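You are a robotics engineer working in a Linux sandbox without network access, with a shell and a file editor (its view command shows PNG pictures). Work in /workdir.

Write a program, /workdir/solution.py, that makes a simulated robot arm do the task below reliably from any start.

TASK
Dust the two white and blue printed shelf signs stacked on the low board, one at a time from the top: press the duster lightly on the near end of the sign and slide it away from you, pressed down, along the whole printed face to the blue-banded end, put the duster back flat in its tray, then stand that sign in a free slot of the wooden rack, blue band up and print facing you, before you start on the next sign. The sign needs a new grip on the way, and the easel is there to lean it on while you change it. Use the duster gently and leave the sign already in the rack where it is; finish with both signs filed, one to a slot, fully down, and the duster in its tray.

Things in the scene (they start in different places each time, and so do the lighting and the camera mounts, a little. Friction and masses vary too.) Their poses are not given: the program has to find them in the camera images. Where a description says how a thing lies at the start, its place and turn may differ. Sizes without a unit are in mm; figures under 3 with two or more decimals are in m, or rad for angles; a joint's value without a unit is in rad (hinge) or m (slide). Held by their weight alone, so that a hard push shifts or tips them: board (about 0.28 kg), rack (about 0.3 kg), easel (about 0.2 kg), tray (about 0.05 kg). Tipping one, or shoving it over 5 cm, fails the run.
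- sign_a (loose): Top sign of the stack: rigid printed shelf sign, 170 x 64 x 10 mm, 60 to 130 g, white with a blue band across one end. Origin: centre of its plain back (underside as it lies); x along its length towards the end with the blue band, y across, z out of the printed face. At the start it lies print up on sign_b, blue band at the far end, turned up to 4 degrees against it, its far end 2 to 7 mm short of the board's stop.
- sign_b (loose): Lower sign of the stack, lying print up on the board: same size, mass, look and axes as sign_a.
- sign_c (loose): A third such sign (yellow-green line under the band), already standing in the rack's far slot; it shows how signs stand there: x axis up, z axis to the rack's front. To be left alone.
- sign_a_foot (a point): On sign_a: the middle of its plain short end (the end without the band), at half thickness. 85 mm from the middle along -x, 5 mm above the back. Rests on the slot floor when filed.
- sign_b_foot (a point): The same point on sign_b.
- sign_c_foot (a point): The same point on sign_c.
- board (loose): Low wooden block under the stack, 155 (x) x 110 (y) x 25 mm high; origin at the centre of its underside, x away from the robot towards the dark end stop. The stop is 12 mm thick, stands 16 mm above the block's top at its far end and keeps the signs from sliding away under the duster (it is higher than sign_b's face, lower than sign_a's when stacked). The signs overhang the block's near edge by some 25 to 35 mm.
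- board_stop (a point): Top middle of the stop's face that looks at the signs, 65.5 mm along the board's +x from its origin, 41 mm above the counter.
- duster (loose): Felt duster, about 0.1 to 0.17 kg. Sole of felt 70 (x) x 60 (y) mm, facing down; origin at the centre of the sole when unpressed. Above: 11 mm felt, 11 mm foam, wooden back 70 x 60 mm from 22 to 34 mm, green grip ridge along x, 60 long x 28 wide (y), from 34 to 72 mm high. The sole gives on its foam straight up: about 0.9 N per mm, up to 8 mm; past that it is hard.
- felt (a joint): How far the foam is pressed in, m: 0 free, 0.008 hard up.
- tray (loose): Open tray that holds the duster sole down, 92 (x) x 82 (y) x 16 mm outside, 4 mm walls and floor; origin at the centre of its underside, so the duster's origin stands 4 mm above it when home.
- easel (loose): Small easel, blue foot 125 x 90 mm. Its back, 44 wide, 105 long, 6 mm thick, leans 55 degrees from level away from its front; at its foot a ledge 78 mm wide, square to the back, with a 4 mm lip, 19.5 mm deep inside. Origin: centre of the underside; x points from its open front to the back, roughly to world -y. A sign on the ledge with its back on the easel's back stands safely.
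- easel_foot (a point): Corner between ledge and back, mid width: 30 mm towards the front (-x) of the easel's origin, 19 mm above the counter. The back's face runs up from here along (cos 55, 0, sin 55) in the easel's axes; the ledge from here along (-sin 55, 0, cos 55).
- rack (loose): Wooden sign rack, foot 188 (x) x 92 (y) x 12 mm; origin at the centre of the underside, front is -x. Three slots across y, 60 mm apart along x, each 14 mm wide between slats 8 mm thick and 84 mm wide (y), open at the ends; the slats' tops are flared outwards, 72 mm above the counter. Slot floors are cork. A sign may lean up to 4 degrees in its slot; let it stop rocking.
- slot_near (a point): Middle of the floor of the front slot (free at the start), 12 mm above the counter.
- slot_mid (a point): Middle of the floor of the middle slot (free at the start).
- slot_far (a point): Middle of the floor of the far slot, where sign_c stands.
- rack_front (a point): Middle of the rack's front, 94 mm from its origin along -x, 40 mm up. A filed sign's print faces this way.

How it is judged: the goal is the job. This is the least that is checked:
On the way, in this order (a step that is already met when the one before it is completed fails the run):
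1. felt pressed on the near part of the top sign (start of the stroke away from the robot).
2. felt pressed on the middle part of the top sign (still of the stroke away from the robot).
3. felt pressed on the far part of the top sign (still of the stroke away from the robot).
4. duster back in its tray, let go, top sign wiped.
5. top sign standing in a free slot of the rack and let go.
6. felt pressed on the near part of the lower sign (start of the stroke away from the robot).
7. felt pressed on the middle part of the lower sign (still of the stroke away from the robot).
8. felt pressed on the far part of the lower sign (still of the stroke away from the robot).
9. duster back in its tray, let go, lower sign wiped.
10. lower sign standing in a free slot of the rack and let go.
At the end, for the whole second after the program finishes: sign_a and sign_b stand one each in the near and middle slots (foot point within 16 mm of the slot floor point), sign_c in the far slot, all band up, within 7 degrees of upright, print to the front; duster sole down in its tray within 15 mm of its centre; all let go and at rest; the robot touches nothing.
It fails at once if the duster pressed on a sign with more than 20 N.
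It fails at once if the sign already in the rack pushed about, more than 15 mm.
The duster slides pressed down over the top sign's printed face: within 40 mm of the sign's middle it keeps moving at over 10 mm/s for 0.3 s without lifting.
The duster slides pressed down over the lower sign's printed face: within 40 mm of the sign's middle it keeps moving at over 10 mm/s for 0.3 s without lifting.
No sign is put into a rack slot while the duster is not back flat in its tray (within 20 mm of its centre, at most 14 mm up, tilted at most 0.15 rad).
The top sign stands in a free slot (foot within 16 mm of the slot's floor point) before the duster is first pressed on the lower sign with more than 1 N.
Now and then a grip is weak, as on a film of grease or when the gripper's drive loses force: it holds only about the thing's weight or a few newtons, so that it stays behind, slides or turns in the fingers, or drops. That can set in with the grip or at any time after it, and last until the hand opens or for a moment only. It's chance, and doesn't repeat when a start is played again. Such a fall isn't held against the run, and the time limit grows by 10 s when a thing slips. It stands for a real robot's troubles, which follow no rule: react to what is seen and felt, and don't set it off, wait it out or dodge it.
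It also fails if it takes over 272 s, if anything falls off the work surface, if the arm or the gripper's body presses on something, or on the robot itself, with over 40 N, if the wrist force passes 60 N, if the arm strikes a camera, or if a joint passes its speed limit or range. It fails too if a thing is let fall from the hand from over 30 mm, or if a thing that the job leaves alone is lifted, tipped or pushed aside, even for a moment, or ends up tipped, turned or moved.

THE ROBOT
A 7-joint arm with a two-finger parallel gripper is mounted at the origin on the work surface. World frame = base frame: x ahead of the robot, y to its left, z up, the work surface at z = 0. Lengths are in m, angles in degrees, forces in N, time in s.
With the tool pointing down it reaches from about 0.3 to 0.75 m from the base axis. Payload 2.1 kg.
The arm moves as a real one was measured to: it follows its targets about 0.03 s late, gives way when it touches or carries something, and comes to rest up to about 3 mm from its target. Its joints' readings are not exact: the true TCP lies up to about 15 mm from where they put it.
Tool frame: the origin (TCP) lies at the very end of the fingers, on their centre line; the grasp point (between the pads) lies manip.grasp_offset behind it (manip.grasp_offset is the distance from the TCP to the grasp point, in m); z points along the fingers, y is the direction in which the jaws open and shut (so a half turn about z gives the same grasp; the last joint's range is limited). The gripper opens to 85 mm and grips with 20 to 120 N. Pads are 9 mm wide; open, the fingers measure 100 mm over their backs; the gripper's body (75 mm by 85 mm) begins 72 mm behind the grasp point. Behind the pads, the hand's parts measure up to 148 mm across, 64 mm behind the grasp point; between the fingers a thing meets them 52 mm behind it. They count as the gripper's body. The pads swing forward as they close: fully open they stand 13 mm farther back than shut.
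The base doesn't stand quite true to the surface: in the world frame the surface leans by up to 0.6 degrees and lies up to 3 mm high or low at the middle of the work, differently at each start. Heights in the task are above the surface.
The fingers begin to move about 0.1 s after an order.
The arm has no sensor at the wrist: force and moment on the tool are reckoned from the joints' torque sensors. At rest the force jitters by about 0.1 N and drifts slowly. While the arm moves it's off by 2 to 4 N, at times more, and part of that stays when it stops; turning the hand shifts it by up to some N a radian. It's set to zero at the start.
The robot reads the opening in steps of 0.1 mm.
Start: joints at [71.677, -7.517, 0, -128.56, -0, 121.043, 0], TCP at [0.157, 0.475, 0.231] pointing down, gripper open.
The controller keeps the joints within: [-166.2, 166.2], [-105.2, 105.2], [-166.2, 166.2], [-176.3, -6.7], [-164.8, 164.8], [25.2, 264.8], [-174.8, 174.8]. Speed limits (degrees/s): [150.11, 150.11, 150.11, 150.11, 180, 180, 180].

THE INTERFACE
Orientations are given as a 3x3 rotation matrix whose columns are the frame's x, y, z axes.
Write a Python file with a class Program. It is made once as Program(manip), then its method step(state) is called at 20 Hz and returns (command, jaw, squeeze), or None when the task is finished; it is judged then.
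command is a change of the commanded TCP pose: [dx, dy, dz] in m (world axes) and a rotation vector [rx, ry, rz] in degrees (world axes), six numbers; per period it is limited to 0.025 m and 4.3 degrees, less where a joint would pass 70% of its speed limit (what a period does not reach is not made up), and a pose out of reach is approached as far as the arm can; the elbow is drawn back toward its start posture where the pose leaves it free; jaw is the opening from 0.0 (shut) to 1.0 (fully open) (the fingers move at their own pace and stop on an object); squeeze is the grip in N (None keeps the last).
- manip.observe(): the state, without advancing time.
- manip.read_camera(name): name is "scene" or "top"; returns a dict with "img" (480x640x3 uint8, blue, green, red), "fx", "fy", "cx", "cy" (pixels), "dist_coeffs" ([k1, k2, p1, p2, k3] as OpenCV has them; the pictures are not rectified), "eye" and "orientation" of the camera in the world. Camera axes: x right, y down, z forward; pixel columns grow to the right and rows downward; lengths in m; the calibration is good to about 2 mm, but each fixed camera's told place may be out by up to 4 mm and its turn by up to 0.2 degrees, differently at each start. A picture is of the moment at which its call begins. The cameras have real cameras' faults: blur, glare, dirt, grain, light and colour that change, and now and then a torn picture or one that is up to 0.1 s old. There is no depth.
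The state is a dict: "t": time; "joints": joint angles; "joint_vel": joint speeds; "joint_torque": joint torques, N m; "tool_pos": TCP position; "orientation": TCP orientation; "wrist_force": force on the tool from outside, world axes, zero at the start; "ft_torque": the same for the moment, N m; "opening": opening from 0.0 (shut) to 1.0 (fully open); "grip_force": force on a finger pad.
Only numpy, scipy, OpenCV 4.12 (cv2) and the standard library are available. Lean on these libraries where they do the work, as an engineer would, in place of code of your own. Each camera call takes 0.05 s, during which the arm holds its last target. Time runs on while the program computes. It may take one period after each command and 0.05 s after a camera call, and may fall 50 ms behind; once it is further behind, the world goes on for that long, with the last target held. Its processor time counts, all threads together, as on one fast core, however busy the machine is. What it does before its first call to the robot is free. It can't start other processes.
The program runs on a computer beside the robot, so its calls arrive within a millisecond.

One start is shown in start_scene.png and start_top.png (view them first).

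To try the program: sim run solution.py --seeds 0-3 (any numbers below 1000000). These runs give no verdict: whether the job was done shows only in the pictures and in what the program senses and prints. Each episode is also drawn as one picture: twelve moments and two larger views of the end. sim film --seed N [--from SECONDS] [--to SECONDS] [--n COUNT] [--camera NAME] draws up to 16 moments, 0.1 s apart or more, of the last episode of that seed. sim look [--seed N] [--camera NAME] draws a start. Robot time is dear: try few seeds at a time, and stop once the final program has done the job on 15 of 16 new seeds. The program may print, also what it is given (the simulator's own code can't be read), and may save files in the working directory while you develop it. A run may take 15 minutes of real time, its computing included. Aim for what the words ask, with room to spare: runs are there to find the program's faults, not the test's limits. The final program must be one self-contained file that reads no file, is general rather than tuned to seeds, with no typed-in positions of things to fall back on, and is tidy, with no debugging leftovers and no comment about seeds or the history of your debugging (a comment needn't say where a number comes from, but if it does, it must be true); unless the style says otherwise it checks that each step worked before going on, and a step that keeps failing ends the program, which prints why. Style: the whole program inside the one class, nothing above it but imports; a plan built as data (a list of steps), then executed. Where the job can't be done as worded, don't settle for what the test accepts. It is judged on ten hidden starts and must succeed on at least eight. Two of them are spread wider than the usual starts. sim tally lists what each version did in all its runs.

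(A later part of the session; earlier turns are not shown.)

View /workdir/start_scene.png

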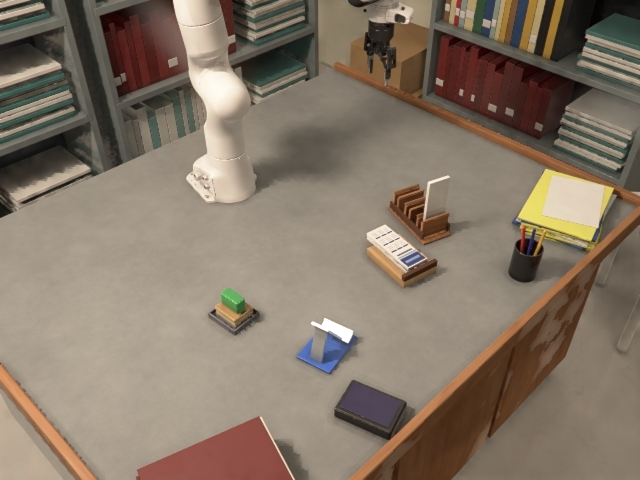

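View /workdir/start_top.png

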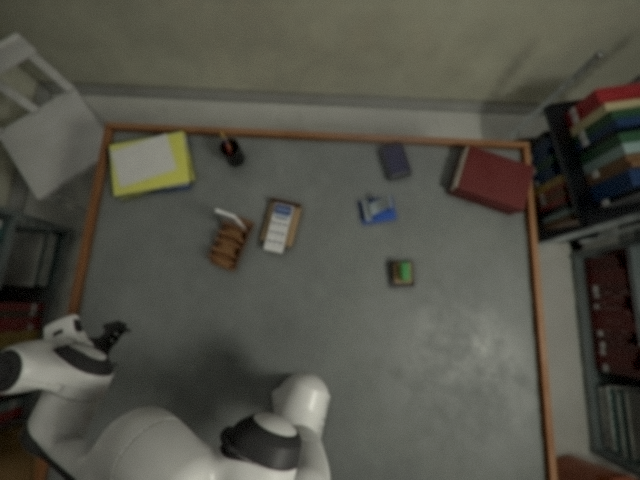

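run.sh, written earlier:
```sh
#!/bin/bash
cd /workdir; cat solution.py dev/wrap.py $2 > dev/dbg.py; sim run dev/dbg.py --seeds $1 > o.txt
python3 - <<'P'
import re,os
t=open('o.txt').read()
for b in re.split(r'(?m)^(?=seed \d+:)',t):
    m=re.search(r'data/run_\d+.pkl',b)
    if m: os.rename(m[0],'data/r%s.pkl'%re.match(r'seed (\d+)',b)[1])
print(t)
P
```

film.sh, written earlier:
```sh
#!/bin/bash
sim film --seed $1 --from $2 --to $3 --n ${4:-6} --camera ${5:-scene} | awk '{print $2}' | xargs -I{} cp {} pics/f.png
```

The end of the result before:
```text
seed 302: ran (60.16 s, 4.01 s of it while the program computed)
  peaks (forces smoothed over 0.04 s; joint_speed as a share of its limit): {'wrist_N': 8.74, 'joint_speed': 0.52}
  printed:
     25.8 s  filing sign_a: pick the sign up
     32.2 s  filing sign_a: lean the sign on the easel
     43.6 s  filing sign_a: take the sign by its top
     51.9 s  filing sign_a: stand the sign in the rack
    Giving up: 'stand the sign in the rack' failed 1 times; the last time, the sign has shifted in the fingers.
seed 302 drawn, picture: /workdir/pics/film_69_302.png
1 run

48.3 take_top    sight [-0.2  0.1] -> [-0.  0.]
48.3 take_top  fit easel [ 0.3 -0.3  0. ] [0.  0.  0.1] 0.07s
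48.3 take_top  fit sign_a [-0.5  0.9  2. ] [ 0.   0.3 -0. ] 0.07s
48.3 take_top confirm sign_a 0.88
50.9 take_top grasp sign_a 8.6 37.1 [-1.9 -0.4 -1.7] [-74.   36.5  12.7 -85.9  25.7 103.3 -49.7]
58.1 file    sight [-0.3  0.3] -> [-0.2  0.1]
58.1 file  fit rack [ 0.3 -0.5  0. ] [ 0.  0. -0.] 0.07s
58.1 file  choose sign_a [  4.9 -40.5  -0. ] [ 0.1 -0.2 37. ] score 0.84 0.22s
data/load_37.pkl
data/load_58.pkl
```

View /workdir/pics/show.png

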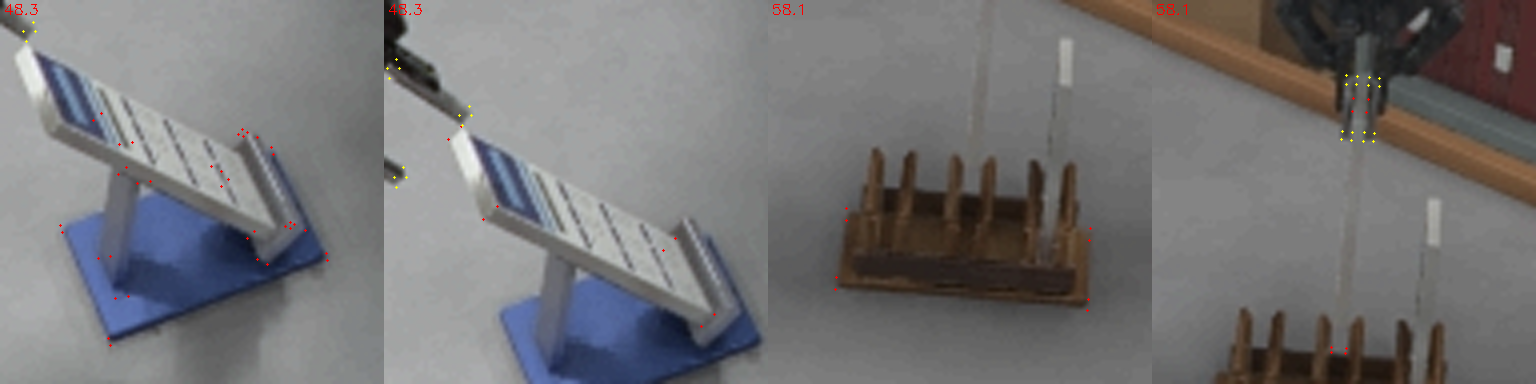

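```bash
cd /workdir && cat > dev/pitch3.py <<'P'
import pickle,numpy as np,sys,copy
sys.path.insert(0,'.')
from solution import Program
from itertools import product
p=Program(None); p.top_shift=np.ones(2)
for s in sys.argv[1:]:
    log,fits,_,out=pickle.load(open(f'data/r{s}.pkl','rb')); last=-99
    for t,V,b0,b1,sl,held in fits:
        if held and held in sl and b0[held][1][2,0]>.95:
            if t-last<8: last=t; continue
            last=t
            v=copy.copy(V[0]); v.image=(v.image.astype(np.float32)-100)/60
            m,before=b0[held]; pads=b0['hand'][1]@p.pose((0,0,-.01))
            e=v.eye-before[:3,3]; face=abs(before[:3,2]@e)/np.linalg.norm(e)
            def run(pose,sl):
                b={**b0,held:(m,pose)}; p.refine([v],b,{held:sl},(1.5,1.5,1,1,0,0,0,0))
                return p.agreement([v],b,held),np.linalg.norm(p.corners(m,b[held][1])-p.corners(m,before),axis=2).max()
            f=run(before,(2,3,1,0,.3,.7))[0]
            hyp=lambda d,a:pads@p.pose(pitch=a)@np.linalg.inv(pads)@before@p.pose((d,0,0))
            best=lambda L:max([a for a,d in L if d>.012]+[0])
            L=(6,6,1,.7,.7,7.7)
            print('%4s %4d face %.2f firm %.2f slide %.2f turn10 %.2f turnbig %.2f'%(s,t,face,f,best([run(hyp(d,0),(6,3,1,0,.3,.7)) for d in(-.01,-.02,-.03)]),best([run(hyp(d,a),L) for d,a in product((0,-.02),(10,-10))]),best([run(hyp(d,a),L) for d,a in product((0,-.02),(22,-22,35,-35))])))
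P
python3 dev/pitch3.py 7 8 20 21 22 23 100 101 102 103 210 302 | sort -k4 -n
```

```text
 302   58 face 0.00 firm 0.77 slide 0.87 turn10 0.83 turnbig 0.84
  23   86 face 0.03 firm 0.99 slide 0.96 turn10 0.99 turnbig 0.99
  23  152 face 0.06 firm 0.98 slide 0.92 turn10 0.98 turnbig 0.98
  21  147 face 0.08 firm 0.96 slide 0.90 turn10 0.96 turnbig 0.94
  21   81 face 0.11 firm 0.92 slide 0.92 turn10 0.95 turnbig 0.94
 100   81 face 0.14 firm 0.89 slide 0.79 turn10 0.88 turnbig 0.79
 100  149 face 0.16 firm 0.90 slide 0.87 turn10 0.90 turnbig 0.77
  20   88 face 0.17 firm 0.94 slide 0.66 turn10 0.86 turnbig 0.76
 102   95 face 0.18 firm 0.97 slide 0.80 turn10 0.97 turnbig 0.94
  20  161 face 0.20 firm 0.95 slide 0.69 turn10 0.88 turnbig 0.76
 102  160 face 0.20 firm 0.97 slide 0.83 turn10 0.96 turnbig 0.91
   7  147 face 0.21 firm 0.93 slide 0.69 turn10 0.92 turnbig 0.92
  22   80 face 0.31 firm 0.92 slide 0.77 turn10 0.85 turnbig 0.86
  22  144 face 0.34 firm 0.93 slide 0.80 turn10 0.90 turnbig 0.75
   8  121 face 0.52 firm 0.79 slide 0.93 turn10 0.90 turnbig 0.58
   8  159 face 0.52 firm 0.91 slide 0.70 turn10 0.61 turnbig 0.55
 101   82 face 0.54 firm 0.92 slide 0.83 turn10 0.80 turnbig 0.65
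 101  149 face 0.56 firm 0.94 slide 0.89 turn10 0.89 turnbig 0.69
 103   85 face 0.56 firm 0.88 slide 0.70 turn10 0.69 turnbig 0.49
 103  152 face 0.58 firm 0.84 slide 0.82 turn10 0.82 turnbig 0.62
 210   55 face 0.74 firm 0.88 slide 0.66 turn10 0.68 turnbig 0.54
 210   94 face 0.76 firm 0.84 slide 0.80 turn10 0.76 turnbig 0.49
 210  130 face 0.76 firm 0.82 slide 0.79 turn10 0.77 turnbig 0.50
```

```bash
cd /workdir && PYTHONPATH=dev python3 - <<'P'
from ed import *
edit('''product((0, -0.01, -0.02, -0.03), [0], [0])
''','''product((0, -0.01, -0.02, -0.03), [0], [0])
            sight = view.eye - before[:3, 3]
            if abs(sight @ before[:3, 2]) < 0.4 * np.linalg.norm(sight):  # edge on, a turn does not show
                loose, turns = (6, *firm[1:]), [0]
''')
edit('''        yield from self.travel(foot_at(0.095))
''','''        seated = foot_at(0)[2, 3]
        yield from self.travel(foot_at(0.095))
''')
edit('''            self.require(self.check_load(view) < 0.015, "the sign has shifted in the fingers")
''','''            self.check_load(view)
            self.require(self.things[sign][2, 0] > 0.994, "the sign has turned in the fingers")
            slid = max(foot_at(0)[2, 3] - seated, 0)  # easily mistaken, so the floor is felt for that much deeper
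''')
edit("self.feel(foot_at(0.012, aside), 0.025, force=7)","self.feel(foot_at(0.012 - slid, aside), 0.025, force=7)")
edit("self.feel(foot_at(-0.008, aside), 0.02)","self.feel(foot_at(-0.008 - slid, aside), 0.02)")
edit("foot_at(0)[2, 3] < 0.018","foot_at(0)[2, 3] < 0.013")
P
awk 'length>120{print FNR": "length}' solution.py; grep -n "def file" -A32 solution.py; dev/run.sh 302,21 | grep -v "s  calibration at\|s  survey\|s  dusting\|pick the\|lean the\|by its top"; for s in 302 21; do python3 dev/show.py $s | grep " file "; done
```

```text
282:    def file(self, sign):
283-        """Lower the sign into a free slot; if it catches on a slat, look again and try a little to the side."""
284-        def foot_at(height, aside=0.0):
285-            return self.holding_at(self.raised(self.in_slot(self.things["rack"], slot + aside), height))
286-
287-        slot = self.free_slots(sign)[0]
288-        seated = foot_at(0)[2, 3]
289-        yield from self.travel(foot_at(0.095))
290-        for aside in (0, -0.003, 0.003, -0.006, 0.006):
291-            view = yield from self.look()
292-            self.fit([view], {"rack": (1, 1, 0, 0, 0, 0.5)})
293-            self.check_load(view)
294-            self.require(self.things[sign][2, 0] > 0.994, "the sign has turned in the fingers")
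295-            slid = max(foot_at(0)[2, 3] - seated, 0)  # easily mistaken, so the floor is felt for that much deeper
296-            yield from self.move(foot_at(0.082, aside), speed=0.08)
297-            yield from self.settle()
298-            if not (yield from self.feel(foot_at(0.012 - slid, aside), 0.025, force=7)):
299-                yield from self.feel(foot_at(-0.008 - slid, aside), 0.02)
300-            if self.tool()[2, 3] - foot_at(0)[2, 3] < 0.013:
301-                break
302-            yield from self.move(foot_at(0.09, aside), speed=0.08)
303-        else:
304-            raise RuntimeError("the sign does not go into its slot")
305-        yield from self.release()
306-        self.things[sign] = self.in_slot(self.things["rack"], slot)
307-        view = yield from self.look()
308-        self.choose([view], sign, self.slot_guesses(slot))
309-        self.confirm(view, sign)
310-        self.expect(sign, self.is_filed(sign), "does not stand in its slot")
311-
312-    def check_result(self):
313-        yield from self.travel(self.home)
314-        yield from self.wait(0.5)
seed 302: ran (189.03 s, 17.48 s of it while the program computed)
  peaks (forces smoothed over 0.04 s; joint_speed as a share of its limit): {'wrist_N': 8.76, 'joint_speed': 0.54}
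  printed:
     76.5 s  filing sign_a: stand the sign in the rack
     89.3 s  Trouble: the sign_a is not where it should be.
     90.5 s  filing sign_a: find the sign
       found [472.3 278.2  32. ] [-55.7   0.   90. ]  score 0.93 0.36s
    107.4 s  filing sign_a: stand the sign in the rack
    170.9 s  filing sign_b: stand the sign in the rack
    184.4 s  finish: check the result
       final [0.87, 0.75, 0.8, 0.81]
       moved {'rack': 0.3, 'sign_c': 0.7, 'board': 0.7, 'easel': 0.6, 'tray': 0.6}
    Both signs are dusted and filed.
    data/run_1799223830541467856.pkl
seed 21: ran (159.17 s, 11.62 s of it while the program computed)
  peaks (forces smoothed over 0.04 s; joint_speed as a share of its limit): {'wrist_N': 8.14, 'joint_speed': 0.52}
  printed:
     75.2 s  filing sign_a: stand the sign in the rack
    141.5 s  filing sign_b: stand the sign in the rack
    154.3 s  finish: check the result
       final [0.81, 0.82, 0.82, 0.71]
       moved {'rack': 0.3, 'sign_c': 0.5, 'board': 1.1, 'easel': 0.7, 'tray': 0.6}
    Both signs are dusted and filed.
    data/run_1799223797180829874.pkl
seed 21 drawn, picture: /workdir/pics/film_71_21.png
seed 302 drawn, picture: /workdir/pics/film_71_302.png
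2 run

82.7 file    sight [-0.1  0.6] -> [-0.1  0.3]
82.7 file  fit rack [ 0.2 -0.4  0. ] [ 0.  0. -0.] 0.07s
82.7 file  choose sign_a [-1.9 -2.5  0.5] [ 0.   0.  -0.2] score 0.86 0.23s
86.7 file feel False left 1.6
87.2 file feel True left 14.2
89.3 file    sight [0.1 0.3] -> [0.  0.2]
89.3 file  choose sign_a [-1.3 -3.1 -1.9] [ 0.  -0.7 -0.4] score 0.35 0.12s
89.3 file confirm sign_a 0.35
111.9 file    sight [-0.1  0.3] -> [-0.   0.2]
111.9 file  fit rack [-0.   0.1  0. ] [ 0.  0. -0.] 0.07s
111.9 file  choose sign_a [-0.3 -0.3  0.4] [-0.   0.2 -0.1] score 0.82 0.24s
115.8 file feel False left 1.7
116.7 file feel True left 8.0
118.7 file    sight [0.  0.1] -> [0.  0.1]
118.7 file  choose sign_a [-0.4 -1.   1. ] [ 0.  -0.6  0. ] score 0.94 0.15s
118.7 file confirm sign_a 0.94
177.3 file    sight [-0.   0.1] -> [0.  0.1]
177.3 file  fit rack [0.  0.2 0. ] [0. 0. 0.] 0.08s
177.3 file  choose sign_b [ 0.1  0.  -0.1] [ 0.  -0.1  0.2] score 0.87 0.23s
181.5 file feel False left 1.4
182.4 file feel True left 7.0
184.4 file    sight [0. 0.] -> [0. 0.]
184.4 file  choose sign_b [-1.5 -4.5 -0.6] [-0.   0.2 -0.5] score 0.85 0.13s
184.4 file confirm sign_b 0.85
81.0 file    sight [ 0.1 -0.1] -> [ 0.  -0.1]
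81.0 file  fit rack [0.1 0.1 0. ] [ 0.   0.  -0.1] 0.07s
81.0 file  choose sign_a [-0.6 -1.3 -0.3] [ 0.  -0.1  0.1] score 0.95 0.25s
84.9 file feel False left 1.8
85.6 file feel True left 10.2
87.7 file    sight [-0.1 -0. ] -> [-0. -0.]
87.7 file  choose sign_a [-0.2 -0.8 -0.9] [ 0.   0.  -0.1] score 0.85 0.15s
87.7 file confirm sign_a 0.85
147.4 file    sight [-0.  0.] -> [-0.  0.]
147.4 file  fit rack [-0.   0.1  0. ] [ 0.  0. -0.] 0.08s
147.4 file  choose sign_b [ 0.3  0.1 -0.3] [ 0.  -0.   0.2] score 0.96 0.23s
151.6 file feel False left 1.5
152.3 file feel True left 10.7
154.3 file    sight [-0.  0.] -> [-0.  0.]
154.3 file  choose sign_b [-0.4 -1.6 -1.2] [-0.   0.3 -0.2] score 0.85 0.14s
154.3 file confirm sign_b 0.85
```

```bash
cd /workdir && python3 dev/lg.py 302 85.5 89 1; dev/film.sh 302 86.5 89.5 6; python3 dev/show.py 302 82 90 >/dev/null
```

View /workdir/pics/f.png

View /workdir/pics/show.png

```text
85.51 file/feel/feel [376.2 407.3 194.1] [ 0.1 -0.2  2.8] F [-0.9  0.9 -1.1] g 8.4 36.6
85.56 file/feel/feel [376.2 407.3 192.8] [ 0.1 -0.2  2.8] F [-0.5  0.7 -1. ] g 8.4 36.6
85.61 file/feel/feel [376.2 407.3 191.6] [ 0.1 -0.1  2.8] F [-0.3  0.8 -0.8] g 8.4 36.5
85.66 file/feel/feel [376.2 407.4 190.4] [ 0.1 -0.1  2.8] F [-0.2  0.8 -1.3] g 8.4 36.5
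85.71 file/feel/feel [376.1 407.4 189.1] [ 0.1 -0.1  2.8] F [-0.7  1.1 -0.9] g 8.4 36.5
85.76 file/feel/feel [376.1 407.4 187.9] [ 0.1 -0.1  2.8] F [-0.8  0.9 -1.3] g 8.4 36.5
85.81 file/feel/feel [376.1 407.4 186.7] [ 0.  -0.1  2.8] F [-0.8  1.3 -1.1] g 8.4 36.5
85.86 file/feel/feel [376.1 407.4 185.4] [ 0.  -0.1  2.8] F [-1.2  1.7 -1.3] g 8.4 36.5
85.91 file/feel/feel [376.1 407.4 184.2] [ 0.  -0.1  2.8] F [-1.1  1.5 -2. ] g 8.4 36.5
85.96 file/feel/feel [376.1 407.4 182.9] [ 0.  -0.   2.8] F [-1.1  1.5 -1.7] g 8.4 36.5
86.01 file/feel/feel [376.1 407.4 181.7] [ 0.  -0.   2.8] F [-0.6  1.9 -1.9] g 8.4 36.5
86.06 file/feel/feel [376.1 407.4 180.5] [ 0.  -0.   2.8] F [-0.1  2.3 -1.4] g 8.4 36.5
86.11 file/feel/feel [376.1 407.5 179.2] [ 0.  -0.   2.8] F [-0.5  2.  -1.9] g 8.4 36.5
86.16 file/feel/feel [376.1 407.5 178. ] [ 0.  -0.   2.8] F [-0.3  1.2 -2. ] g 8.4 36.5
86.21 file/feel/feel [376.1 407.5 176.8] [ 0.  -0.   2.8] F [-0.4  1.  -2. ] g 8.4 36.5
86.26 file/feel/feel [376.1 407.5 175.5] [ 0.  -0.   2.8] F [ 0.   1.1 -1.9] g 8.4 36.5
86.31 file/feel/feel [376.1 407.5 174.3] [-0.  -0.   2.8] F [-0.4  1.2 -1.9] g 8.4 36.5
86.36 file/feel/feel [376.1 407.5 173. ] [ 0.  -0.   2.8] F [-0.8  1.5 -1.8] g 8.4 36.5
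86.41 file/feel/feel [376.1 407.5 171.8] [-0.   0.   2.8] F [-0.6  1.  -2. ] g 8.4 36.5
86.46 file/feel/feel [376.1 407.5 170.6] [-0.  -0.   2.8] F [-0.9  1.1 -1.9] g 8.4 36.5
86.51 file/feel/feel [376.1 407.5 169.3] [-0.   0.   2.8] F [-1.1  1.2 -1.8] g 8.4 36.5
86.56 file/feel/feel [376.1 407.5 168.1] [-0.   0.   2.8] F [-0.9  1.3 -1.3] g 8.4 36.5
86.61 file/feel/feel [376.1 407.5 166.9] [-0.   0.   2.8] F [-0.6  0.9 -1.1] g 8.4 36.5
86.66 file/feel/feel [376.1 407.5 165.6] [-0.   0.   2.8] F [-1.   0.7 -1.1] g 8.4 36.5
86.71 file/feel/feel [376.1 407.5 164.4] [-0.  -0.   2.5] F [-0.9  0.7 -1. ] g 8.4 36.5
86.76 file/feel/feel [376.1 407.5 163.2] [ 0.  -0.   2.3] F [-0.7  0.7 -1.3] g 8.4 36.5
86.81 file/feel/feel [376.1 407.5 162.1] [-0.   0.   2.2] F [-0.6  0.6 -1.7] g 8.4 36.5
86.86 file/feel/feel [376.1 407.5 161.2] [0.  0.  2.2] F [-1.1  0.3 -1.7] g 8.4 36.5
86.91 file/feel/feel [376.1 407.5 160.4] [0.  0.  2.3] F [-0.9  0.8 -1.5] g 8.4 36.5
86.96 file/feel/feel [376.1 407.5 159.5] [0.  0.  2.5] F [-0.8  0.7 -1.5] g 8.4 36.5
87.01 file/feel/feel [376.1 407.5 158.6] [-0.   0.   2.5] F [-0.5  0.3 -1.7] g 8.4 36.5
87.06 file/feel/feel [376.  407.5 157.7] [-0.  -0.   2.5] F [-0.9  0.2 -1.9] g 8.4 36.5
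87.11 file/feel/feel [376.2 407.6 156.9] [0.1 0.1 2.7] F [-1.3 -0.4  2.2] g 8.4 37.1
87.16 file/feel/feel [376.3 407.8 157. ] [0.2 0.3 1. ] F [-1.3 -0.7  2.1] g 8.4 36.9
87.21 file/release/wait [376.3 407.8 156.9] [0.2 0.3 1. ] F [-1.2 -0.6  1.9] g 8.4 36.9
87.26 file/release/wait [376.4 407.8 157. ] [0.3 0.3 1.1] F [-1.2 -0.8  1.6] g 8.4 36.8
87.31 file/release/wait [376.4 407.8 157. ] [0.3 0.3 1.1] F [-1.2 -0.7  1.6] g 8.4 36.8
87.36 file/release/fingers [376.3 407.8 157. ] [0.2 0.3 1. ] F [-1.1 -0.5  1.8] g 8.4 36.8
87.41 file/release/fingers [376.3 407.8 157. ] [0.3 0.3 1.1] F [-1.2 -0.6  1.6] g 8.4 36.9
87.46 file/release/fingers [376.3 407.8 157. ] [0.2 0.3 1. ] F [-1.3 -0.7  1.7] g 8.4 36.9
87.51 file/release/fingers [376.4 407.8 157. ] [0.3 0.3 1. ] F [-0.7 -0.1 -0.4] g 14.4 0.0
87.56 file/release/fingers [376.4 407.8 157. ] [0.3 0.3 1. ] F [-0.7  0.  -0.4] g 21.8 0.0
87.61 file/release/fingers [376.4 407.8 157. ] [0.3 0.3 1. ] F [-0.6 -0.1  0.1] g 29.2 0.0
87.66 file/release/fingers [376.4 407.8 156.9] [0.3 0.3 1. ] F [-0.8 -0.2 -0.2] g 34.4 0.0
87.71 file/release/fingers [376.4 407.8 157. ] [0.3 0.3 1. ] F [-0.9  0.  -0.3] g 34.7 0.0
87.76 file/release/fingers [376.4 407.8 156.9] [0.3 0.3 1. ] F [-0.5  0.1 -0.1] g 34.7 0.0
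87.81 file/release/move [376.4 407.8 156.9] [0.3 0.3 0.8] F [-0.7  0.3 -0. ] g 34.7 0.0
87.86 file/release/move [376.4 407.8 156.9] [ 0.2  0.5 -0.2] F [-0.6  0.  -0.2] g 34.7 0.0
87.91 file/release/move [376.4 407.8 157. ] [-0.   0.8 -2.6] F [-0.7  0.4 -0.4] g 34.7 0.0
87.96 file/release/move [376.8 407.8 157.5] [-0.   1.4 -6. ] F [-1.   0.8 -1.1] g 34.7 0.0
88.01 file/release/move [377.6 408.  159.2] [ 0.2  2.4 -9.6] F [-0.4  0.7 -0.9] g 34.7 0.0
88.06 file/release/move [378.3 407.9 162.9] [  0.3   3.1 -12.4] F [ 0.2  0.4 -1.4] g 34.7 0.0
88.11 file/release/move [378.8 407.3 168.8] [  0.1   3.6 -13.8] F [-0.2  0.9 -0.7] g 34.7 0.0
88.16 file/release/move [379.4 406.5 176.7] [ -0.1   3.9 -13.4] F [-1.6  1.5 -1.7] g 34.7 0.0
88.21 file/release/move [379.9 405.6 185.6] [ -0.3   4.  -11.6] F [-1.2  0.3 -0.5] g 34.7 0.0
88.26 file/release/move [380.4 404.4 194.5] [-0.4  3.7 -9. ] F [-0.3  0.8 -1. ] g 34.7 0.0
88.31 file/release/move [380.9 403.2 202.5] [-0.5  3.2 -6.1] F [-0.4  0.7 -0.7] g 34.7 0.0
88.36 file/release/move [381.2 402.1 208.8] [-0.4  2.6 -3.4] F [-0.4  0.   1.3] g 34.7 0.0
88.41 file/release/move [381.6 401.3 213.3] [-0.3  2.1 -0.9] F [0.  0.5 0.9] g 34.7 0.0
88.46 file/release/move [381.9 400.8 215.8] [-0.1  1.8  0.9] F [0.5 0.7 1. ] g 34.7 0.0
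88.51 file/release/move [382.1 400.6 216.8] [0.1 1.6 1.7] F [0.8 0.8 0.3] g 34.7 0.0
88.56 file/look/settle/wait [382.1 400.5 216.8] [0.1 1.5 1.7] F [ 0.2  0.4 -0.2] g 34.7 0.0
88.61 file/look/settle/wait [382.1 400.5 216.5] [0.1 1.4 1.5] F [ 0.1  0.5 -0.4] g 34.7 0.0
88.66 file/look/settle/wait [382.  400.4 216.3] [0.1 1.4 1.2] F [ 0.1  0.4 -0.5] g 34.7 0.0
88.71 file/look/settle/wait [382.  400.4 216.2] [0.1 1.3 1.1] F [ 0.2  0.7 -0.4] g 34.7 0.0
88.76 file/look/settle/wait [382.1 400.4 216.2] [0.1 1.3 1.2] F [ 0.3  0.8 -0.2] g 34.7 0.0
88.81 file/look/settle [382.1 400.4 216.2] [0.1 1.3 1.1] F [ 0.2  0.5 -0.3] g 34.7 0.0
88.86 file/look/settle [382.1 400.3 216.2] [0.2 1.3 1.1] F [ 0.3  0.7 -0.3] g 34.7 0.0
88.91 file/look/settle [382.2 400.1 216.1] [0.2 1.1 1.1] F [ 0.3  0.9 -0. ] g 34.7 0.0
88.96 file/look/settle [382.2 399.9 215.9] [0.2 0.8 0.9] F [0.2 0.8 0.1] g 34.7 0.0
```

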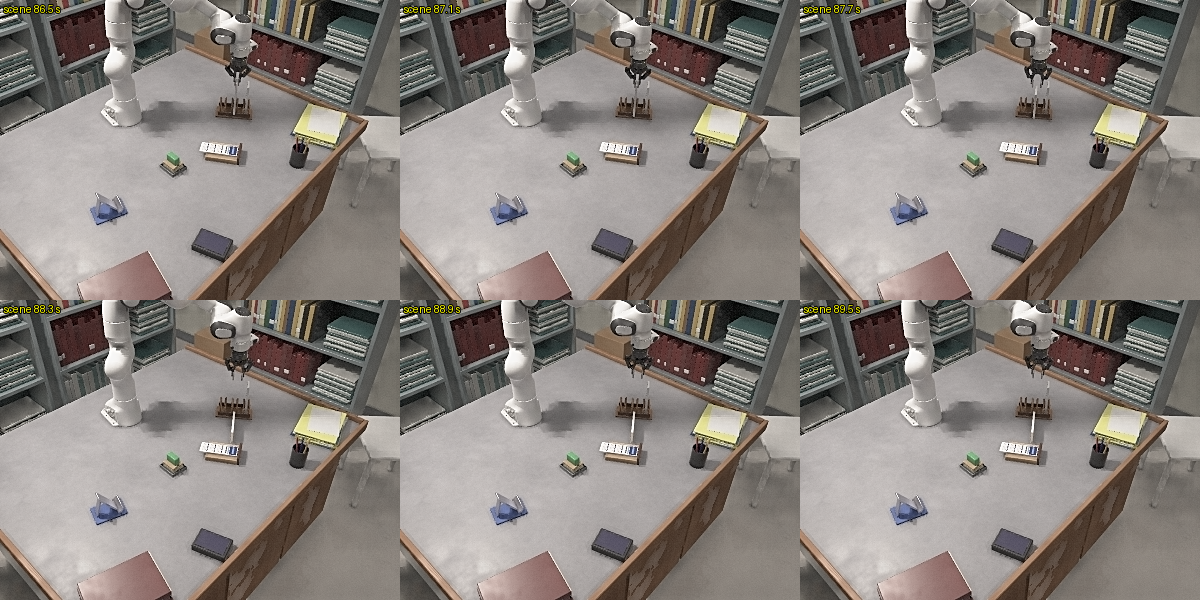

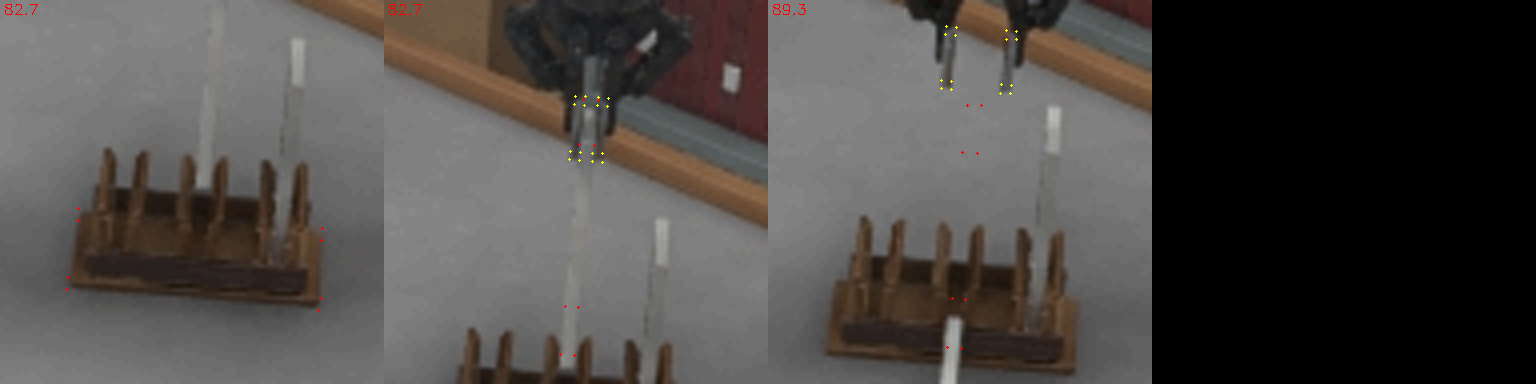

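```bash
cd /workdir && python3 dev/lg.py 302 75 82.6 2; cat dev/lg.py; python3 - <<'P'
import pickle,numpy as np
np.set_printoptions(precision=1,suppress=True,linewidth=200)
for s in (7,8,20,21,22,23,100,101,102,103,210,302):
    log,fits,(rel,fv,fp),out=pickle.load(open(f'data/r{s}.pkl','rb'))
    L=[l for l in log if l[0].startswith('file/look') and l[4]][0]
    print(s,L[1]['joints'],'tilt %.0f'%np.degrees(np.arccos(-L[2][2,2])),'rack',fp['rack'][:2,3]*1000,'%.0f'%np.degrees(np.arctan2(fp['rack'][1,0],fp['rack'][0,0])),'easel',fp['easel'][:2,3]*1000)
print(fv[0].eye*1000,fv[1].eye*1000)
P
```

```text
75.03 op/grasp/grasp/fingers [ 416.7 -491.3  135.9] [-0.3 -0.   0.4] F [-1.5 -1.4 -0.5] g 40.0 0.0
75.12 op/grasp/grasp/fingers [ 416.8 -491.3  136. ] [-0.2 -0.   0.5] F [-1.8 -1.2 -0.4] g 40.0 0.0
75.22 op/grasp/grasp/fingers [ 416.8 -491.3  136.1] [-0.2 -0.   0.6] F [-1.8 -1.2 -0.7] g 26.6 0.0
75.33 op/grasp/grasp/fingers [ 416.8 -491.3  136.2] [-0.2  0.   0.7] F [-1.6 -1.1 -0.8] g 11.8 0.0
75.42 op/grasp/grasp/fingers [ 416.9 -491.4  136.2] [-0.1 -0.1  0.7] F [-1.8 -1.  -0.6] g 8.7 37.0
75.53 take_top/lift [ 416.9 -491.4  136.2] [-0.1 -0.   0.6] F [-1.9 -0.9 -1. ] g 8.7 36.9
75.62 take_top/lift [ 416.9 -491.4  136.2] [ 0.1  0.5 -0.2] F [-2.  -0.8 -1.3] g 8.7 36.9
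75.72 take_top/lift [ 416.8 -491.5  136.3] [ 0.5  1.9 -2.8] F [-1.7 -0.2 -2.1] g 8.7 36.8
75.83 take_top/lift [ 416.8 -493.2  137.9] [ 1.4  2.7 -5.8] F [-1.4 -0.4 -2.7] g 8.7 36.8
75.92 take_top/lift [ 415.8 -496.4  142.9] [ 1.5  2.7 -6.5] F [-1.9 -1.  -3.1] g 8.7 36.8
76.03 take_top/lift [ 414.1 -500.   149.9] [ 1.   2.3 -5.4] F [-1.  -0.8 -2.3] g 8.9 32.6
76.12 take_top/lift [ 412.7 -503.3  156.3] [ 0.5  1.9 -4.2] F [-1.3 -0.3 -2.6] g 8.9 32.3
76.22 take_top/lift [ 411.8 -506.   160.9] [ 0.4  1.2 -3. ] F [-1.5 -0.9 -2. ] g 8.9 32.3
76.33 take_top/lift [ 411.3 -507.8  163.9] [ 0.2  0.3 -1.6] F [-1.7 -0.8 -2.4] g 8.9 32.3
76.42 take_top/lift [ 411.1 -508.5  165.1] [-0.  -0.3 -0.7] F [-1.9 -0.9 -2.5] g 8.9 32.3
76.53 file/travel/move [ 411.1 -508.4  165. ] [ 0.  -0.2 -2. ] F [-1.6 -0.9 -2.8] g 8.9 32.3
76.62 file/travel/move [ 411.6 -508.3  165.5] [ 0.4 -0.2 -7.8] F [-1.8 -0.6 -3.4] g 8.9 32.3
76.72 file/travel/move [ 412.2 -508.9  171.2] [  1.1  -0.7 -14.2] F [-1.2 -1.1 -5.1] g 8.9 32.3
76.83 file/travel/move [ 412.2 -509.2  184.9] [  1.1  -1.  -15.6] F [-0.6 -1.1 -3.6] g 8.9 32.3
76.92 file/travel/move [ 411.9 -509.1  203.2] [  0.7  -0.9 -11.4] F [-0.9 -1.3 -1.8] g 8.9 32.3
77.03 file/travel/move [ 411.6 -508.7  218.4] [ 0.5 -0.5 -5.6] F [-1.2 -1.  -0.8] g 8.9 32.3
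77.12 file/travel/move [ 411.5 -508.7  226.2] [ 0.4 -0.5 -1.3] F [-1.4 -1.  -0.1] g 8.9 32.3
77.22 file/travel/move [ 411.3 -508.7  227.5] [ 0.2 -0.5 -0.1] F [-1.5 -0.2 -1.1] g 8.9 32.3
77.33 file/travel/move [ 411.3 -508.5  226.8] [ 0.2 -0.7 -0.8] F [-1.6 -0.2 -0.7] g 8.9 32.3
77.42 file/travel/move [ 411.5 -508.3  226.6] [ 0.5 -1.7 -0.9] F [-1.5 -0.3 -0.5] g 8.9 32.3
77.53 file/travel/move [ 411.8 -507.2  226.6] [ 0.9 -3.3 -0.8] F [-2.  -0.3 -0.6] g 8.9 32.3
77.62 file/travel/move [ 411.5 -504.2  226.6] [ 0.7 -4.6 -0.7] F [-2.  -1.  -0.5] g 8.9 32.3
77.72 file/travel/move [ 411.3 -499.7  226.7] [ 0.8 -6.6 -0.3] F [-1.4 -1.1 -0.9] g 8.9 32.3
77.83 file/travel/move [ 411.1 -492.7  226.7] [ 0.9 -8.5  0.2] F [-1.1 -1.2 -1.5] g 8.9 32.3
77.92 file/travel/move [ 410.7 -483.5  226.2] [  0.9 -10.7   1.1] F [-1.  -1.  -2.2] g 8.9 32.3
78.03 file/travel/move [ 409.9 -471.8  224.7] [  0.6 -13.1   1.8] F [-2.1 -1.5 -1.8] g 8.9 32.3
78.12 file/travel/move [ 409.1 -457.1  222.4] [  0.5 -15.3   3.2] F [ 0.5 -1.7 -2. ] g 8.9 32.3
78.22 file/travel/move [ 408.4 -439.6  218.8] [  0.5 -17.5   5.1] F [-0.9 -1.6 -0.7] g 8.9 32.3
78.33 file/travel/move [ 407.7 -419.3  213.1] [  0.6 -19.5   6.2] F [-1.3 -2.  -0.9] g 8.9 32.3
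78.42 file/travel/move [ 407.1 -396.   205.7] [  1.  -21.2   5.8] F [-1.3 -2.  -1.8] g 8.9 32.2
78.53 file/travel/move [ 406.3 -370.2  198.4] [  1.3 -23.    3. ] F [-1.1 -3.1 -2.2] g 8.9 32.2
78.62 file/travel/move [ 405.4 -342.1  194. ] [  1.5 -24.7  -2.8] F [-1.7 -3.3 -2.9] g 8.9 32.1
78.72 file/travel/move [ 404.5 -311.7  195.9] [  1.7 -26.4  -8.8] F [-0.8 -1.7 -3.5] g 8.9 31.4
78.83 file/travel/move [ 403.5 -279.4  205.5] [  2.1 -27.9 -12.5] F [-1.   0.1 -1.3] g 8.9 30.1
78.92 file/travel/move [ 403.7 -246.4  220.9] [-10.  -23.2 -12. ] F [-2.2 -0.6 -3.2] g 8.9 28.9
79.03 file/travel/move [ 413.9 -215.8  238. ] [-14.9 -23.4  -6.6] F [-2.7 -0.6 -1.3] g 8.4 36.5
79.12 file/travel/move [ 432.2 -184.4  248.7] [-10.7 -27.2  -3.4] F [-0.2 -2.8 -1.4] g 8.4 36.5
79.22 file/travel/move [ 446.7 -148.8  253.2] [ -8.4 -31.3  -2.6] F [-0.3 -1.4 -2.6] g 8.4 36.6
79.33 file/travel/move [ 458.  -108.6  256.5] [ -6.1 -34.4   0.6] F [ 0.4 -1.3 -1. ] g 8.4 36.6
79.42 file/travel/move [465.6 -62.8 256.9] [ -3.6 -34.4   5.7] F [-1.2 -1.   0.9] g 8.4 36.5
79.53 file/travel/move [469.2 -15.8 251.4] [ -0.5 -34.1   9.3] F [-0.2 -0.6  0.3] g 8.4 36.5
79.62 file/travel/move [468.2  30.5 240.4] [  2.6 -33.7   7.6] F [-0.1 -0.1 -0.2] g 8.4 36.5
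79.72 file/travel/move [463.   75.7 229.5] [  5.5 -31.9   2.3] F [ 1.  -0.6 -2.2] g 8.4 36.5
79.83 file/travel/move [454.3 119.2 224.5] [  8.  -28.   -1.8] F [ 0.3 -0.7 -2.1] g 8.4 36.5
79.92 file/travel/move [442.2 158.2 225.1] [  9.1 -24.3  -3.9] F [-1.2  1.5 -1.7] g 8.4 36.5
80.03 file/travel/move [428.9 191.6 228.2] [ 10.1 -21.6  -5.5] F [ 0.   0.6 -0.8] g 8.4 36.5
80.12 file/travel/move [414.3 221.2 233.1] [  9.8 -18.2  -6. ] F [-0.1  1.6 -0.7] g 8.4 36.5
80.22 file/travel/move [400.2 246.1 239. ] [  9.6 -15.3  -5. ] F [ 0.2  2.5 -1.4] g 8.4 36.5
80.33 file/travel/move [386.5 266.8 244. ] [  5.  -15.7  -3.7] F [0.7 2.  0. ] g 8.4 36.5
80.42 file/travel/move [376.6 286.2 248.4] [ -3.9 -20.2  -2.1] F [-1.   0.1 -2.6] g 8.4 36.5
80.53 file/travel/move [375.9 310.5 251.7] [ -3.8 -17.2  -0.8] F [-0.8  3.9 -0.5] g 8.4 36.5
80.62 file/travel/move [378.2 332.  251.8] [ -0.9 -14.2  -2.2] F [ 0.6  0.8 -1.2] g 8.4 36.5
80.72 file/travel/move [379. 349. 252.] [  0.6 -12.9  -3.1] F [ 1.   0.1 -1.6] g 8.4 36.5
80.83 file/travel/move [377.2 364.6 253.9] [ -0.8 -10.4  -2. ] F [-1.2  1.3 -2.2] g 8.4 36.5
80.92 file/travel/move [375.8 377.6 255.5] [-1.8 -7.8 -1. ] F [-1.2  0.4 -0.8] g 8.4 36.5
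81.03 file/travel/move [376.4 386.7 255.8] [-0.9 -6.5 -1.3] F [-0.4  0.5 -1.6] g 8.4 36.5
81.12 file/travel/move [377.  393.6 255.7] [-0.1 -5.2 -1.7] F [ 0.7  1.2 -1. ] g 8.4 36.5
81.22 file/travel/move [376.7 398.9 256.3] [-0.3 -3.5 -1.4] F [ 0.4  1.1 -1.8] g 8.4 36.5
81.33 file/travel/move [376.2 402.2 256.9] [-0.6 -2.2 -0.9] F [ 0.3  1.2 -2.3] g 8.4 36.5
81.42 file/travel/move [376.4 403.6 257.1] [-0.5 -1.6 -0.7] F [ 0.5  1.2 -2.6] g 8.4 36.5
81.53 file/travel/move [376.6 403.9 257. ] [-0.2 -1.4 -0.9] F [ 0.9  1.1 -2.5] g 8.4 36.5
81.62 file/travel/move [376.6 404.  257. ] [-0.2 -1.4 -0.5] F [ 0.9  0.8 -2.4] g 8.4 36.5
81.72 file/travel/move [376.5 404.  256.9] [-0.3 -1.3  4. ] F [ 1.   0.5 -2.2] g 8.4 36.5
81.83 file/travel/move [375.8 403.6 253.6] [-1.1 -1.8  6.6] F [ 1.1  0.2 -1.2] g 8.4 36.5
81.92 file/travel/move [375.9 403.5 246.2] [-0.9 -1.8  0.4] F [ 1.1  1.5 -2.8] g 8.4 36.5
82.03 file/look/settle/wait [376.4 403.9 243.1] [-0.5 -1.4 -2.7] F [ 1.4  1.3 -2.6] g 8.4 36.5
82.12 file/look/settle/wait [376.9 404.4 244.6] [ 0.  -0.9 -1.2] F [ 1.2  0.7 -1.1] g 8.4 36.5
82.22 file/look/settle [376.9 404.6 245.2] [ 0.1 -0.7 -0.6] F [ 0.9  0.7 -1.7] g 8.4 36.5
82.33 file/look/settle [376.9 404.5 245.2] [ 0.1 -0.8 -0.6] F [ 1.3  0.8 -1.5] g 8.4 36.5
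82.42 file/look/settle [376.6 404.7 245.2] [-0.2 -0.7 -0.6] F [ 1.1  0.5 -1.5] g 8.4 36.5
82.53 file/look/settle [376.5 405.  245.4] [-0.4 -0.3 -0.4] F [ 1.1  0.4 -1.3] g 8.4 36.5
import sys,pickle,numpy as np
np.set_printoptions(precision=1,suppress=True,linewidth=200)
log=pickle.load(open(f'data/r{sys.argv[1]}.pkl','rb'))[0]
lo,hi,k=map(float,sys.argv[2:5])
for tag,st,T,A,h in [l for l in log if lo<=l[1]['t']<=hi][::int(k)]:
    print('%.2f'%st['t'],tag[-22:],T[:3,3]*1000,(T-A)[:3,3]*1000,'F',st['wrist_force'],'g %.1f %.1f'%(st['opening']*85,st['grip_force']))
7 [  18.2    9.5   27.5 -106.1   -4.7  115.   -60.6] tilt 0 rack [423.3 432.1] 19 easel [ 531.4 -258.1]
8 [ -21.2    4.7   31.4 -124.2   60.1  124.8 -113.6] tilt 50 rack [551.1 265.6] -4 easel [ 617.7 -312.7]
20 [   0.2    1.2   25.3 -116.    -0.7  117.1  -87.1] tilt 0 rack [502.1 240.8] 23 easel [ 440.8 -360.2]
21 [  18.3   -0.4   21.6 -118.     0.4  117.5  -92.3] tilt 0 rack [408.9 363.8] 43 easel [ 550.7 -167.8]
22 [  -7.4    8.4   28.2 -113.3   30.3  121.9  -97. ] tilt 30 rack [520.6 320.5] 12 easel [ 616.5 -348.7]
23 [  21.6    8.9   18.5 -106.6   -4.1  115.1  -79.8] tilt 0 rack [457.9 386.9] 32 easel [ 416.3 -145.5]
100 [  26.1   10.5   21.8 -104.9   -4.7  114.7  -65.3] tilt 0 rack [415.8 449. ] 25 easel [ 534.8 -155.1]
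101 [  14.7   12.3   23.9 -103.4   -6.3  115.   -42.4] tilt 0 rack [490.5 372.1] -6 easel [ 440.7 -289. ]
102 [   4.    -1.1   24.9 -119.6   12.4  118.9  -89.9] tilt 10 rack [446.7 308.5] 24 easel [ 626.7 -218.5]
103 [   0.5    7.6   28.7 -117.3   30.4  140.5  -71.1] tilt 30 rack [543.1 368.9] -11 easel [ 425.5 -479.8]
210 [   2.4   14.5   22.3 -102.5   -0.7  124.4  -32.7] tilt 10 rack [595.6 284.7] -33 easel [ 419.2 -456.3]
302 [  15.6   -1.    26.7 -119.1   12.2  119.3  -88.1] tilt 10 rack [378.  403.7] 35 easel [ 428.7 -449. ]
[1332.2 -953.1 1176.9] [ 265.   -40.3 1195.2]
```

```bash
cd /workdir && cp solution.py dev/before_inspect.py && PYTHONPATH=dev python3 - <<'P'
from ed import *
edit('''        seated = foot_at(0)[2, 3]
''','')
edit('''            view = yield from self.look()
            self.fit([view], {"rack": (1, 1, 0, 0, 0, 0.5)})
            self.check_load(view)
            self.require(self.things[sign][2, 0] > 0.994, "the sign has turned in the fingers")
            slid = max(foot_at(0)[2, 3] - seated, 0)  # easily mistaken, so the floor is felt for that much deeper
''','''            self.fit([(yield from self.look())], {"rack": (1, 1, 0, 0, 0, 0.5)})
''')
edit("0.012 - slid, aside","0.012, aside")
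edit("-0.008 - slid, aside","-0.016, aside")
edit('''    def file(self, sign):
''','''    def inspect(self, sign):
        """Hold the pinched sign upright in front of the rack, its print or else its back turned to the camera."""
        upright = self.raised(self.in_slot(self.things["rack"], -0.15), 0.115)
        sight = self.first_views[0].eye - upright[:3, 3]
        turns = [upright @ self.pose(roll=turn) for turn in sorted(range(-180, 180, 5), key=abs)]
        shows = [next(pose for pose in turns if side * pose[:3, 2] @ sight > 0.5 * np.linalg.norm(sight))
                 for side in (1, -1)]
        show = min(shows, key=lambda pose: self.trouble(self.holding_at(pose), sign))
        for _ in range(3):
            yield from self.travel(self.holding_at(show))
            if self.check_load((yield from self.look())) < 0.01:
                return
        raise RuntimeError("the sign keeps shifting in the fingers")

    def file(self, sign):
''')
edit('''                entry(filing, "stand the sign''','''                entry(filing, "see how the sign sits in the fingers", self.inspect, sign, needed=lambda: self.held),
                entry(filing, "stand the sign''')
edit('''        """Function giving the pose at a share of the way; heading and tilt change apart, so the wrist never wraps."""
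''','''        """Function giving the pose at a share of the way; heading and tilt change apart, so the wrist never wraps.

        With a load, the tilt turns along with the heading, so that a pinched sign's weight does not twist it.
        """
''')
edit('''            return np.r_[pose[:3, 3], tilt, bearing + (heading - bearing + 180) % 360 - 180]
''','''            return np.r_[pose[:3, 3], tilt @ tilt_axes(heading), bearing + (heading - bearing + 180) % 360 - 180]
''')
edit('''        def split(pose):
''','''        def tilt_axes(heading):
            return self.pose(yaw=heading if self.held else 0)[:3, :3]

        def split(pose):
''')
edit("self.nudge(mix[:3], mix[3:6]) @","self.nudge(mix[:3], tilt_axes(mix[6]) @ mix[3:6]) @")
P
awk 'length>120{print FNR": "length}' solution.py
cat > dev/kin.py <<'P'
import sys,numpy as np,pickle
sys.path.insert(0,'.')
from solution import Program
from types import SimpleNamespace as S
np.set_printoptions(precision=0,suppress=True,linewidth=200)
p=Program(None); p.first_views=[S(eye=np.array([1.332,-.953,1.177]))]
rng=np.random.default_rng(0)
cases=[((423,432,19),(531,-258,-90)),((551,266,-4),(618,-313,-75)),((409,364,43),(551,-168,-90)),((596,285,-33),(419,-456,-109)),((378,404,35),(429,-449,-105)),((520,320,12),(616,-349,-90))]
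cases+=[((rng.uniform(360,610),rng.uniform(220,460),rng.uniform(-45,50)),(rng.uniform(390,650),rng.uniform(-480,-130),rng.uniform(-120,-60))) for _ in range(24)]
class Stop(Exception): pass
def grab(goal): p.goal=goal; raise Stop; yield
p.travel=grab
def run(g):
    try: next(g)
    except Stop: return p.goal
for r,e in cases:
    p.held=None; p.things={'rack':p.pose((r[0]/1e3,r[1]/1e3,0),r[2]),'easel':p.pose((e[0]/1e3,e[1]/1e3,0),e[2]),'sign_b':p.pose((.5,0,.03))}
    p.things['sign_a']=p.on_easel()
    T=run(p.take_top('sign_a'))@p.pose((0,0,.055)); p.held='sign_a'; p.in_hand=np.linalg.inv(T)@p.things['sign_a']; p.jaw=0
    G=run(p.inspect('sign_a')); F=run(p.file('sign_a'))
    s=G@p.in_hand; side=s[:3,2]@(p.first_views[0].eye-s[:3,3])>0
    path=[p.between(p.raised(T,.06),G)[0](x) for x in np.linspace(0,1,11)]+[p.between(G,F)[0](x) for x in np.linspace(0,1,6)]
    J=np.array([p.joints_for(x) for x in path]); tw=max(abs(np.degrees(np.arctan2(*(x@p.in_hand)[2,[1,0]]))) for x in path)
    wr=min(np.hypot(*(x@[0,0,-.3,1])[:2]) for x in path)
    print(np.array(r),np.array(e),'print' if side else 'back ','tilt %2.0f twist %2.0f wrist r %.2f turns %3.0f %3.0f'%(np.degrees(np.arccos(-F[2,2])),tw,wr,p.between(T,G)[2],p.between(G,F)[2]),J.min(0)[[1,3,4,5,6]],J.max(0)[[1,3,4,5,6]])
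P
python3 dev/kin.py
```

```text
[423 432  19] [ 531 -258  -90] print tilt  0 twist  0 wrist r 0.47 turns 168  55 [ -14. -130.   -1.   88. -111.] [ 34. -78.  25. 117. -47.]
[551 266  -4] [ 618 -313  -75] back  tilt 30 twist  1 wrist r 0.41 turns  89   0 [ -21. -144.   36.   95.  -91.] [ 45. -66.  43. 131. -61.]
[409 364  43] [ 551 -168  -90] print tilt  0 twist  0 wrist r 0.40 turns 172  35 [ -27. -142.   -2.   94. -127.] [ 26. -92.  28. 118. -43.]
[596 285 -33] [ 419 -456 -109] print tilt 10 twist  0 wrist r 0.53 turns 187 105 [  -3. -120.    7.   94. -131.] [ 34. -81.  31. 124. -37.]
[378 404  35] [ 429 -449 -105] print tilt 10 twist  0 wrist r 0.43 turns 191  45 [ -21. -137.    7.   92. -128.] [ 36. -77.  30. 119. -52.]
[520 320  12] [ 616 -349  -90] back  tilt 30 twist  1 wrist r 0.39 turns 103  15 [ -25. -147.   35.  108.  -99.] [ 38. -80.  48. 132. -57.]
[519. 285. -41.] [ 394. -195.  -65.] print tilt nan twist  0 wrist r 0.52 turns 143 115 [  -6. -123.   -2.   88. -121.] [  18. -102.   15.  116.  -20.]
[512. 395.   7.] [ 633. -194. -120.] print tilt  0 twist  0 wrist r 0.52 turns 195  65 [  -6. -122.   -1.  100. -116.] [ 23. -95.  39. 116. -23.]
[574. 228.  24.] [ 436. -178.  -88.] back  tilt  0 twist  0 wrist r 0.47 turns  94  25 [ -15. -131.    0.   97.  -93.] [  13. -102.   25.  117.  -53.]
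[435. 321. -42.] [ 422. -245.  -81.] print tilt  0 twist  0 wrist r 0.50 turns 158 115 [  -9. -126.   -1.   89. -111.] [ 22. -97.  20. 118. -11.]
[514. 312.  50.] [ 645. -240.  -81.] back  tilt 20 twist  1 wrist r 0.43 turns  94  50 [ -21. -140.   18.   98. -122.] [ 41. -71.  39. 123. -51.]
[532. 313. -32.] [ 578. -296. -101.] print tilt  0 twist  0 wrist r 0.54 turns 178 105 [  -2. -119.   -1.   89. -119.] [ 40. -70.  29. 115. -27.]
[481. 433.  44.] [ 483. -280. -101.] print tilt  0 twist  0 wrist r 0.49 turns 178  30 [ -11. -128.   -1.   94. -123.] [ 24. -94.  27. 116. -45.]
[509. 301.  -8.] [ 621. -400.  -83.] back  tilt 40 twist  1 wrist r 0.36 turns  96   0 [ -28. -153.   48.  102.  -99.] [ 48. -66.  54. 141. -63.]
[381. 420.  30.] [ 452. -173. -116.] print tilt  0 twist  0 wrist r 0.43 turns 199  50 [ -22. -138.   -1.  103. -116.] [   3. -114.   37.  118.  -37.]
[444. 256.  -2.] [ 597. -399. -117.] print tilt 10 twist  0 wrist r 0.42 turns 201  80 [ -23. -138.    6.   97. -135.] [ 38. -76.  38. 125. -33.]
[461. 268. -36.] [ 541. -375.  -80.] print tilt 30 twist  1 wrist r 0.41 turns 167 110 [ -18. -147.   22.   93. -136.] [ 41. -74.  42. 154. -50.]
[410. 446. -10.] [ 417. -260.  -64.] print tilt  0 twist  0 wrist r 0.50 turns 143  85 [  -9. -125.   -0.   82. -104.] [ 29. -85.  13. 116. -32.]
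[470. 449.   2.] [ 501. -263.  -60.] print tilt 20 twist  1 wrist r 0.53 turns 144  70 [  -4. -121.   17.   86. -123.] [ 35. -78.  29. 130. -66.]
[597. 330.  27.] [ 519. -295.  -73.] back  tilt 20 twist  1 wrist r 0.48 turns  84  30 [ -11. -131.   21.   91. -102.] [ 35. -80.  33. 126. -65.]
[464. 396.  23.] [ 632. -440.  -76.] back  tilt 60 twist  2 wrist r 0.33 turns 103  25 [ -28. -159.   63.  104. -126.] [ 52. -65.  82. 130. -76.]
[592. 452. -44.] [ 615. -137.  -63.] back  tilt 20 twist  1 wrist r 0.53 turns  44   0 [   1. -123.   -1.   94.  -60.] [ 37. -77.  36. 140.   4.]
[397. 453.  40.] [ 604. -312. -106.] print tilt 10 twist  0 wrist r 0.48 turns 187  35 [ -13. -129.    9.  100. -122.] [ 33. -83.  37. 117. -38.]
[560. 442. -20.] [ 530. -325.  -64.] print tilt 30 twist  1 wrist r 0.57 turns 149  90 [   6. -113.   25.   86. -125.] [ 43. -69.  38. 144. -57.]
[370. 396.  13.] [ 397. -228. -119.] print tilt  0 twist  0 wrist r 0.42 turns 200  65 [ -23. -139.   -1.  102. -111.] [  -1. -119.   34.  118.  -41.]
[549. 343.  43.] [ 407. -186. -116.] print tilt  0 twist  0 wrist r 0.49 turns 192  30 [ -11. -133.   -2.  101. -135.] [ 17. -95.  34. 116. -40.]
[446. 323.  47.] [ 536. -389. -105.] back  tilt 10 twist  0 wrist r 0.38 turns 116  45 [ -30. -146.   10.   97. -110.] [ 37. -77.  34. 120. -44.]
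[582. 274. -33.] [ 465. -275.  -87.] print tilt  0 twist  0 wrist r 0.54 turns 162 105 [  -2. -118.   -2.   88. -125.] [ 29. -87.  22. 114. -32.]
[562. 355. -18.] [ 497. -194.  -82.] print tilt  0 twist  0 wrist r 0.55 turns 159  90 [  -1. -117.   -1.   91. -119.] [ 25. -90.  24. 114. -40.]
[600. 309.   7.] [ 544. -183. -111.] print tilt  0 twist  0 wrist r 0.53 turns 187  65 [  -3. -119.   -2.   99. -130.] [ 22. -87.  36. 115. -33.]
/workdir/dev/kin.py:25: RuntimeWarning: invalid value encountered in arccos
  print(np.array(r),np.array(e),'print' if side else 'back ','tilt %2.0f twist %2.0f wrist r %.2f turns %3.0f %3.0f'%(np.degrees(np.arccos(-F[2,2])),tw,wr,p.between(T,G)[2],p.between(G,F)[2]),J.min(0)[[1,3,4,5,6]],J.max(0)[[1,3,4,5,6]])
```

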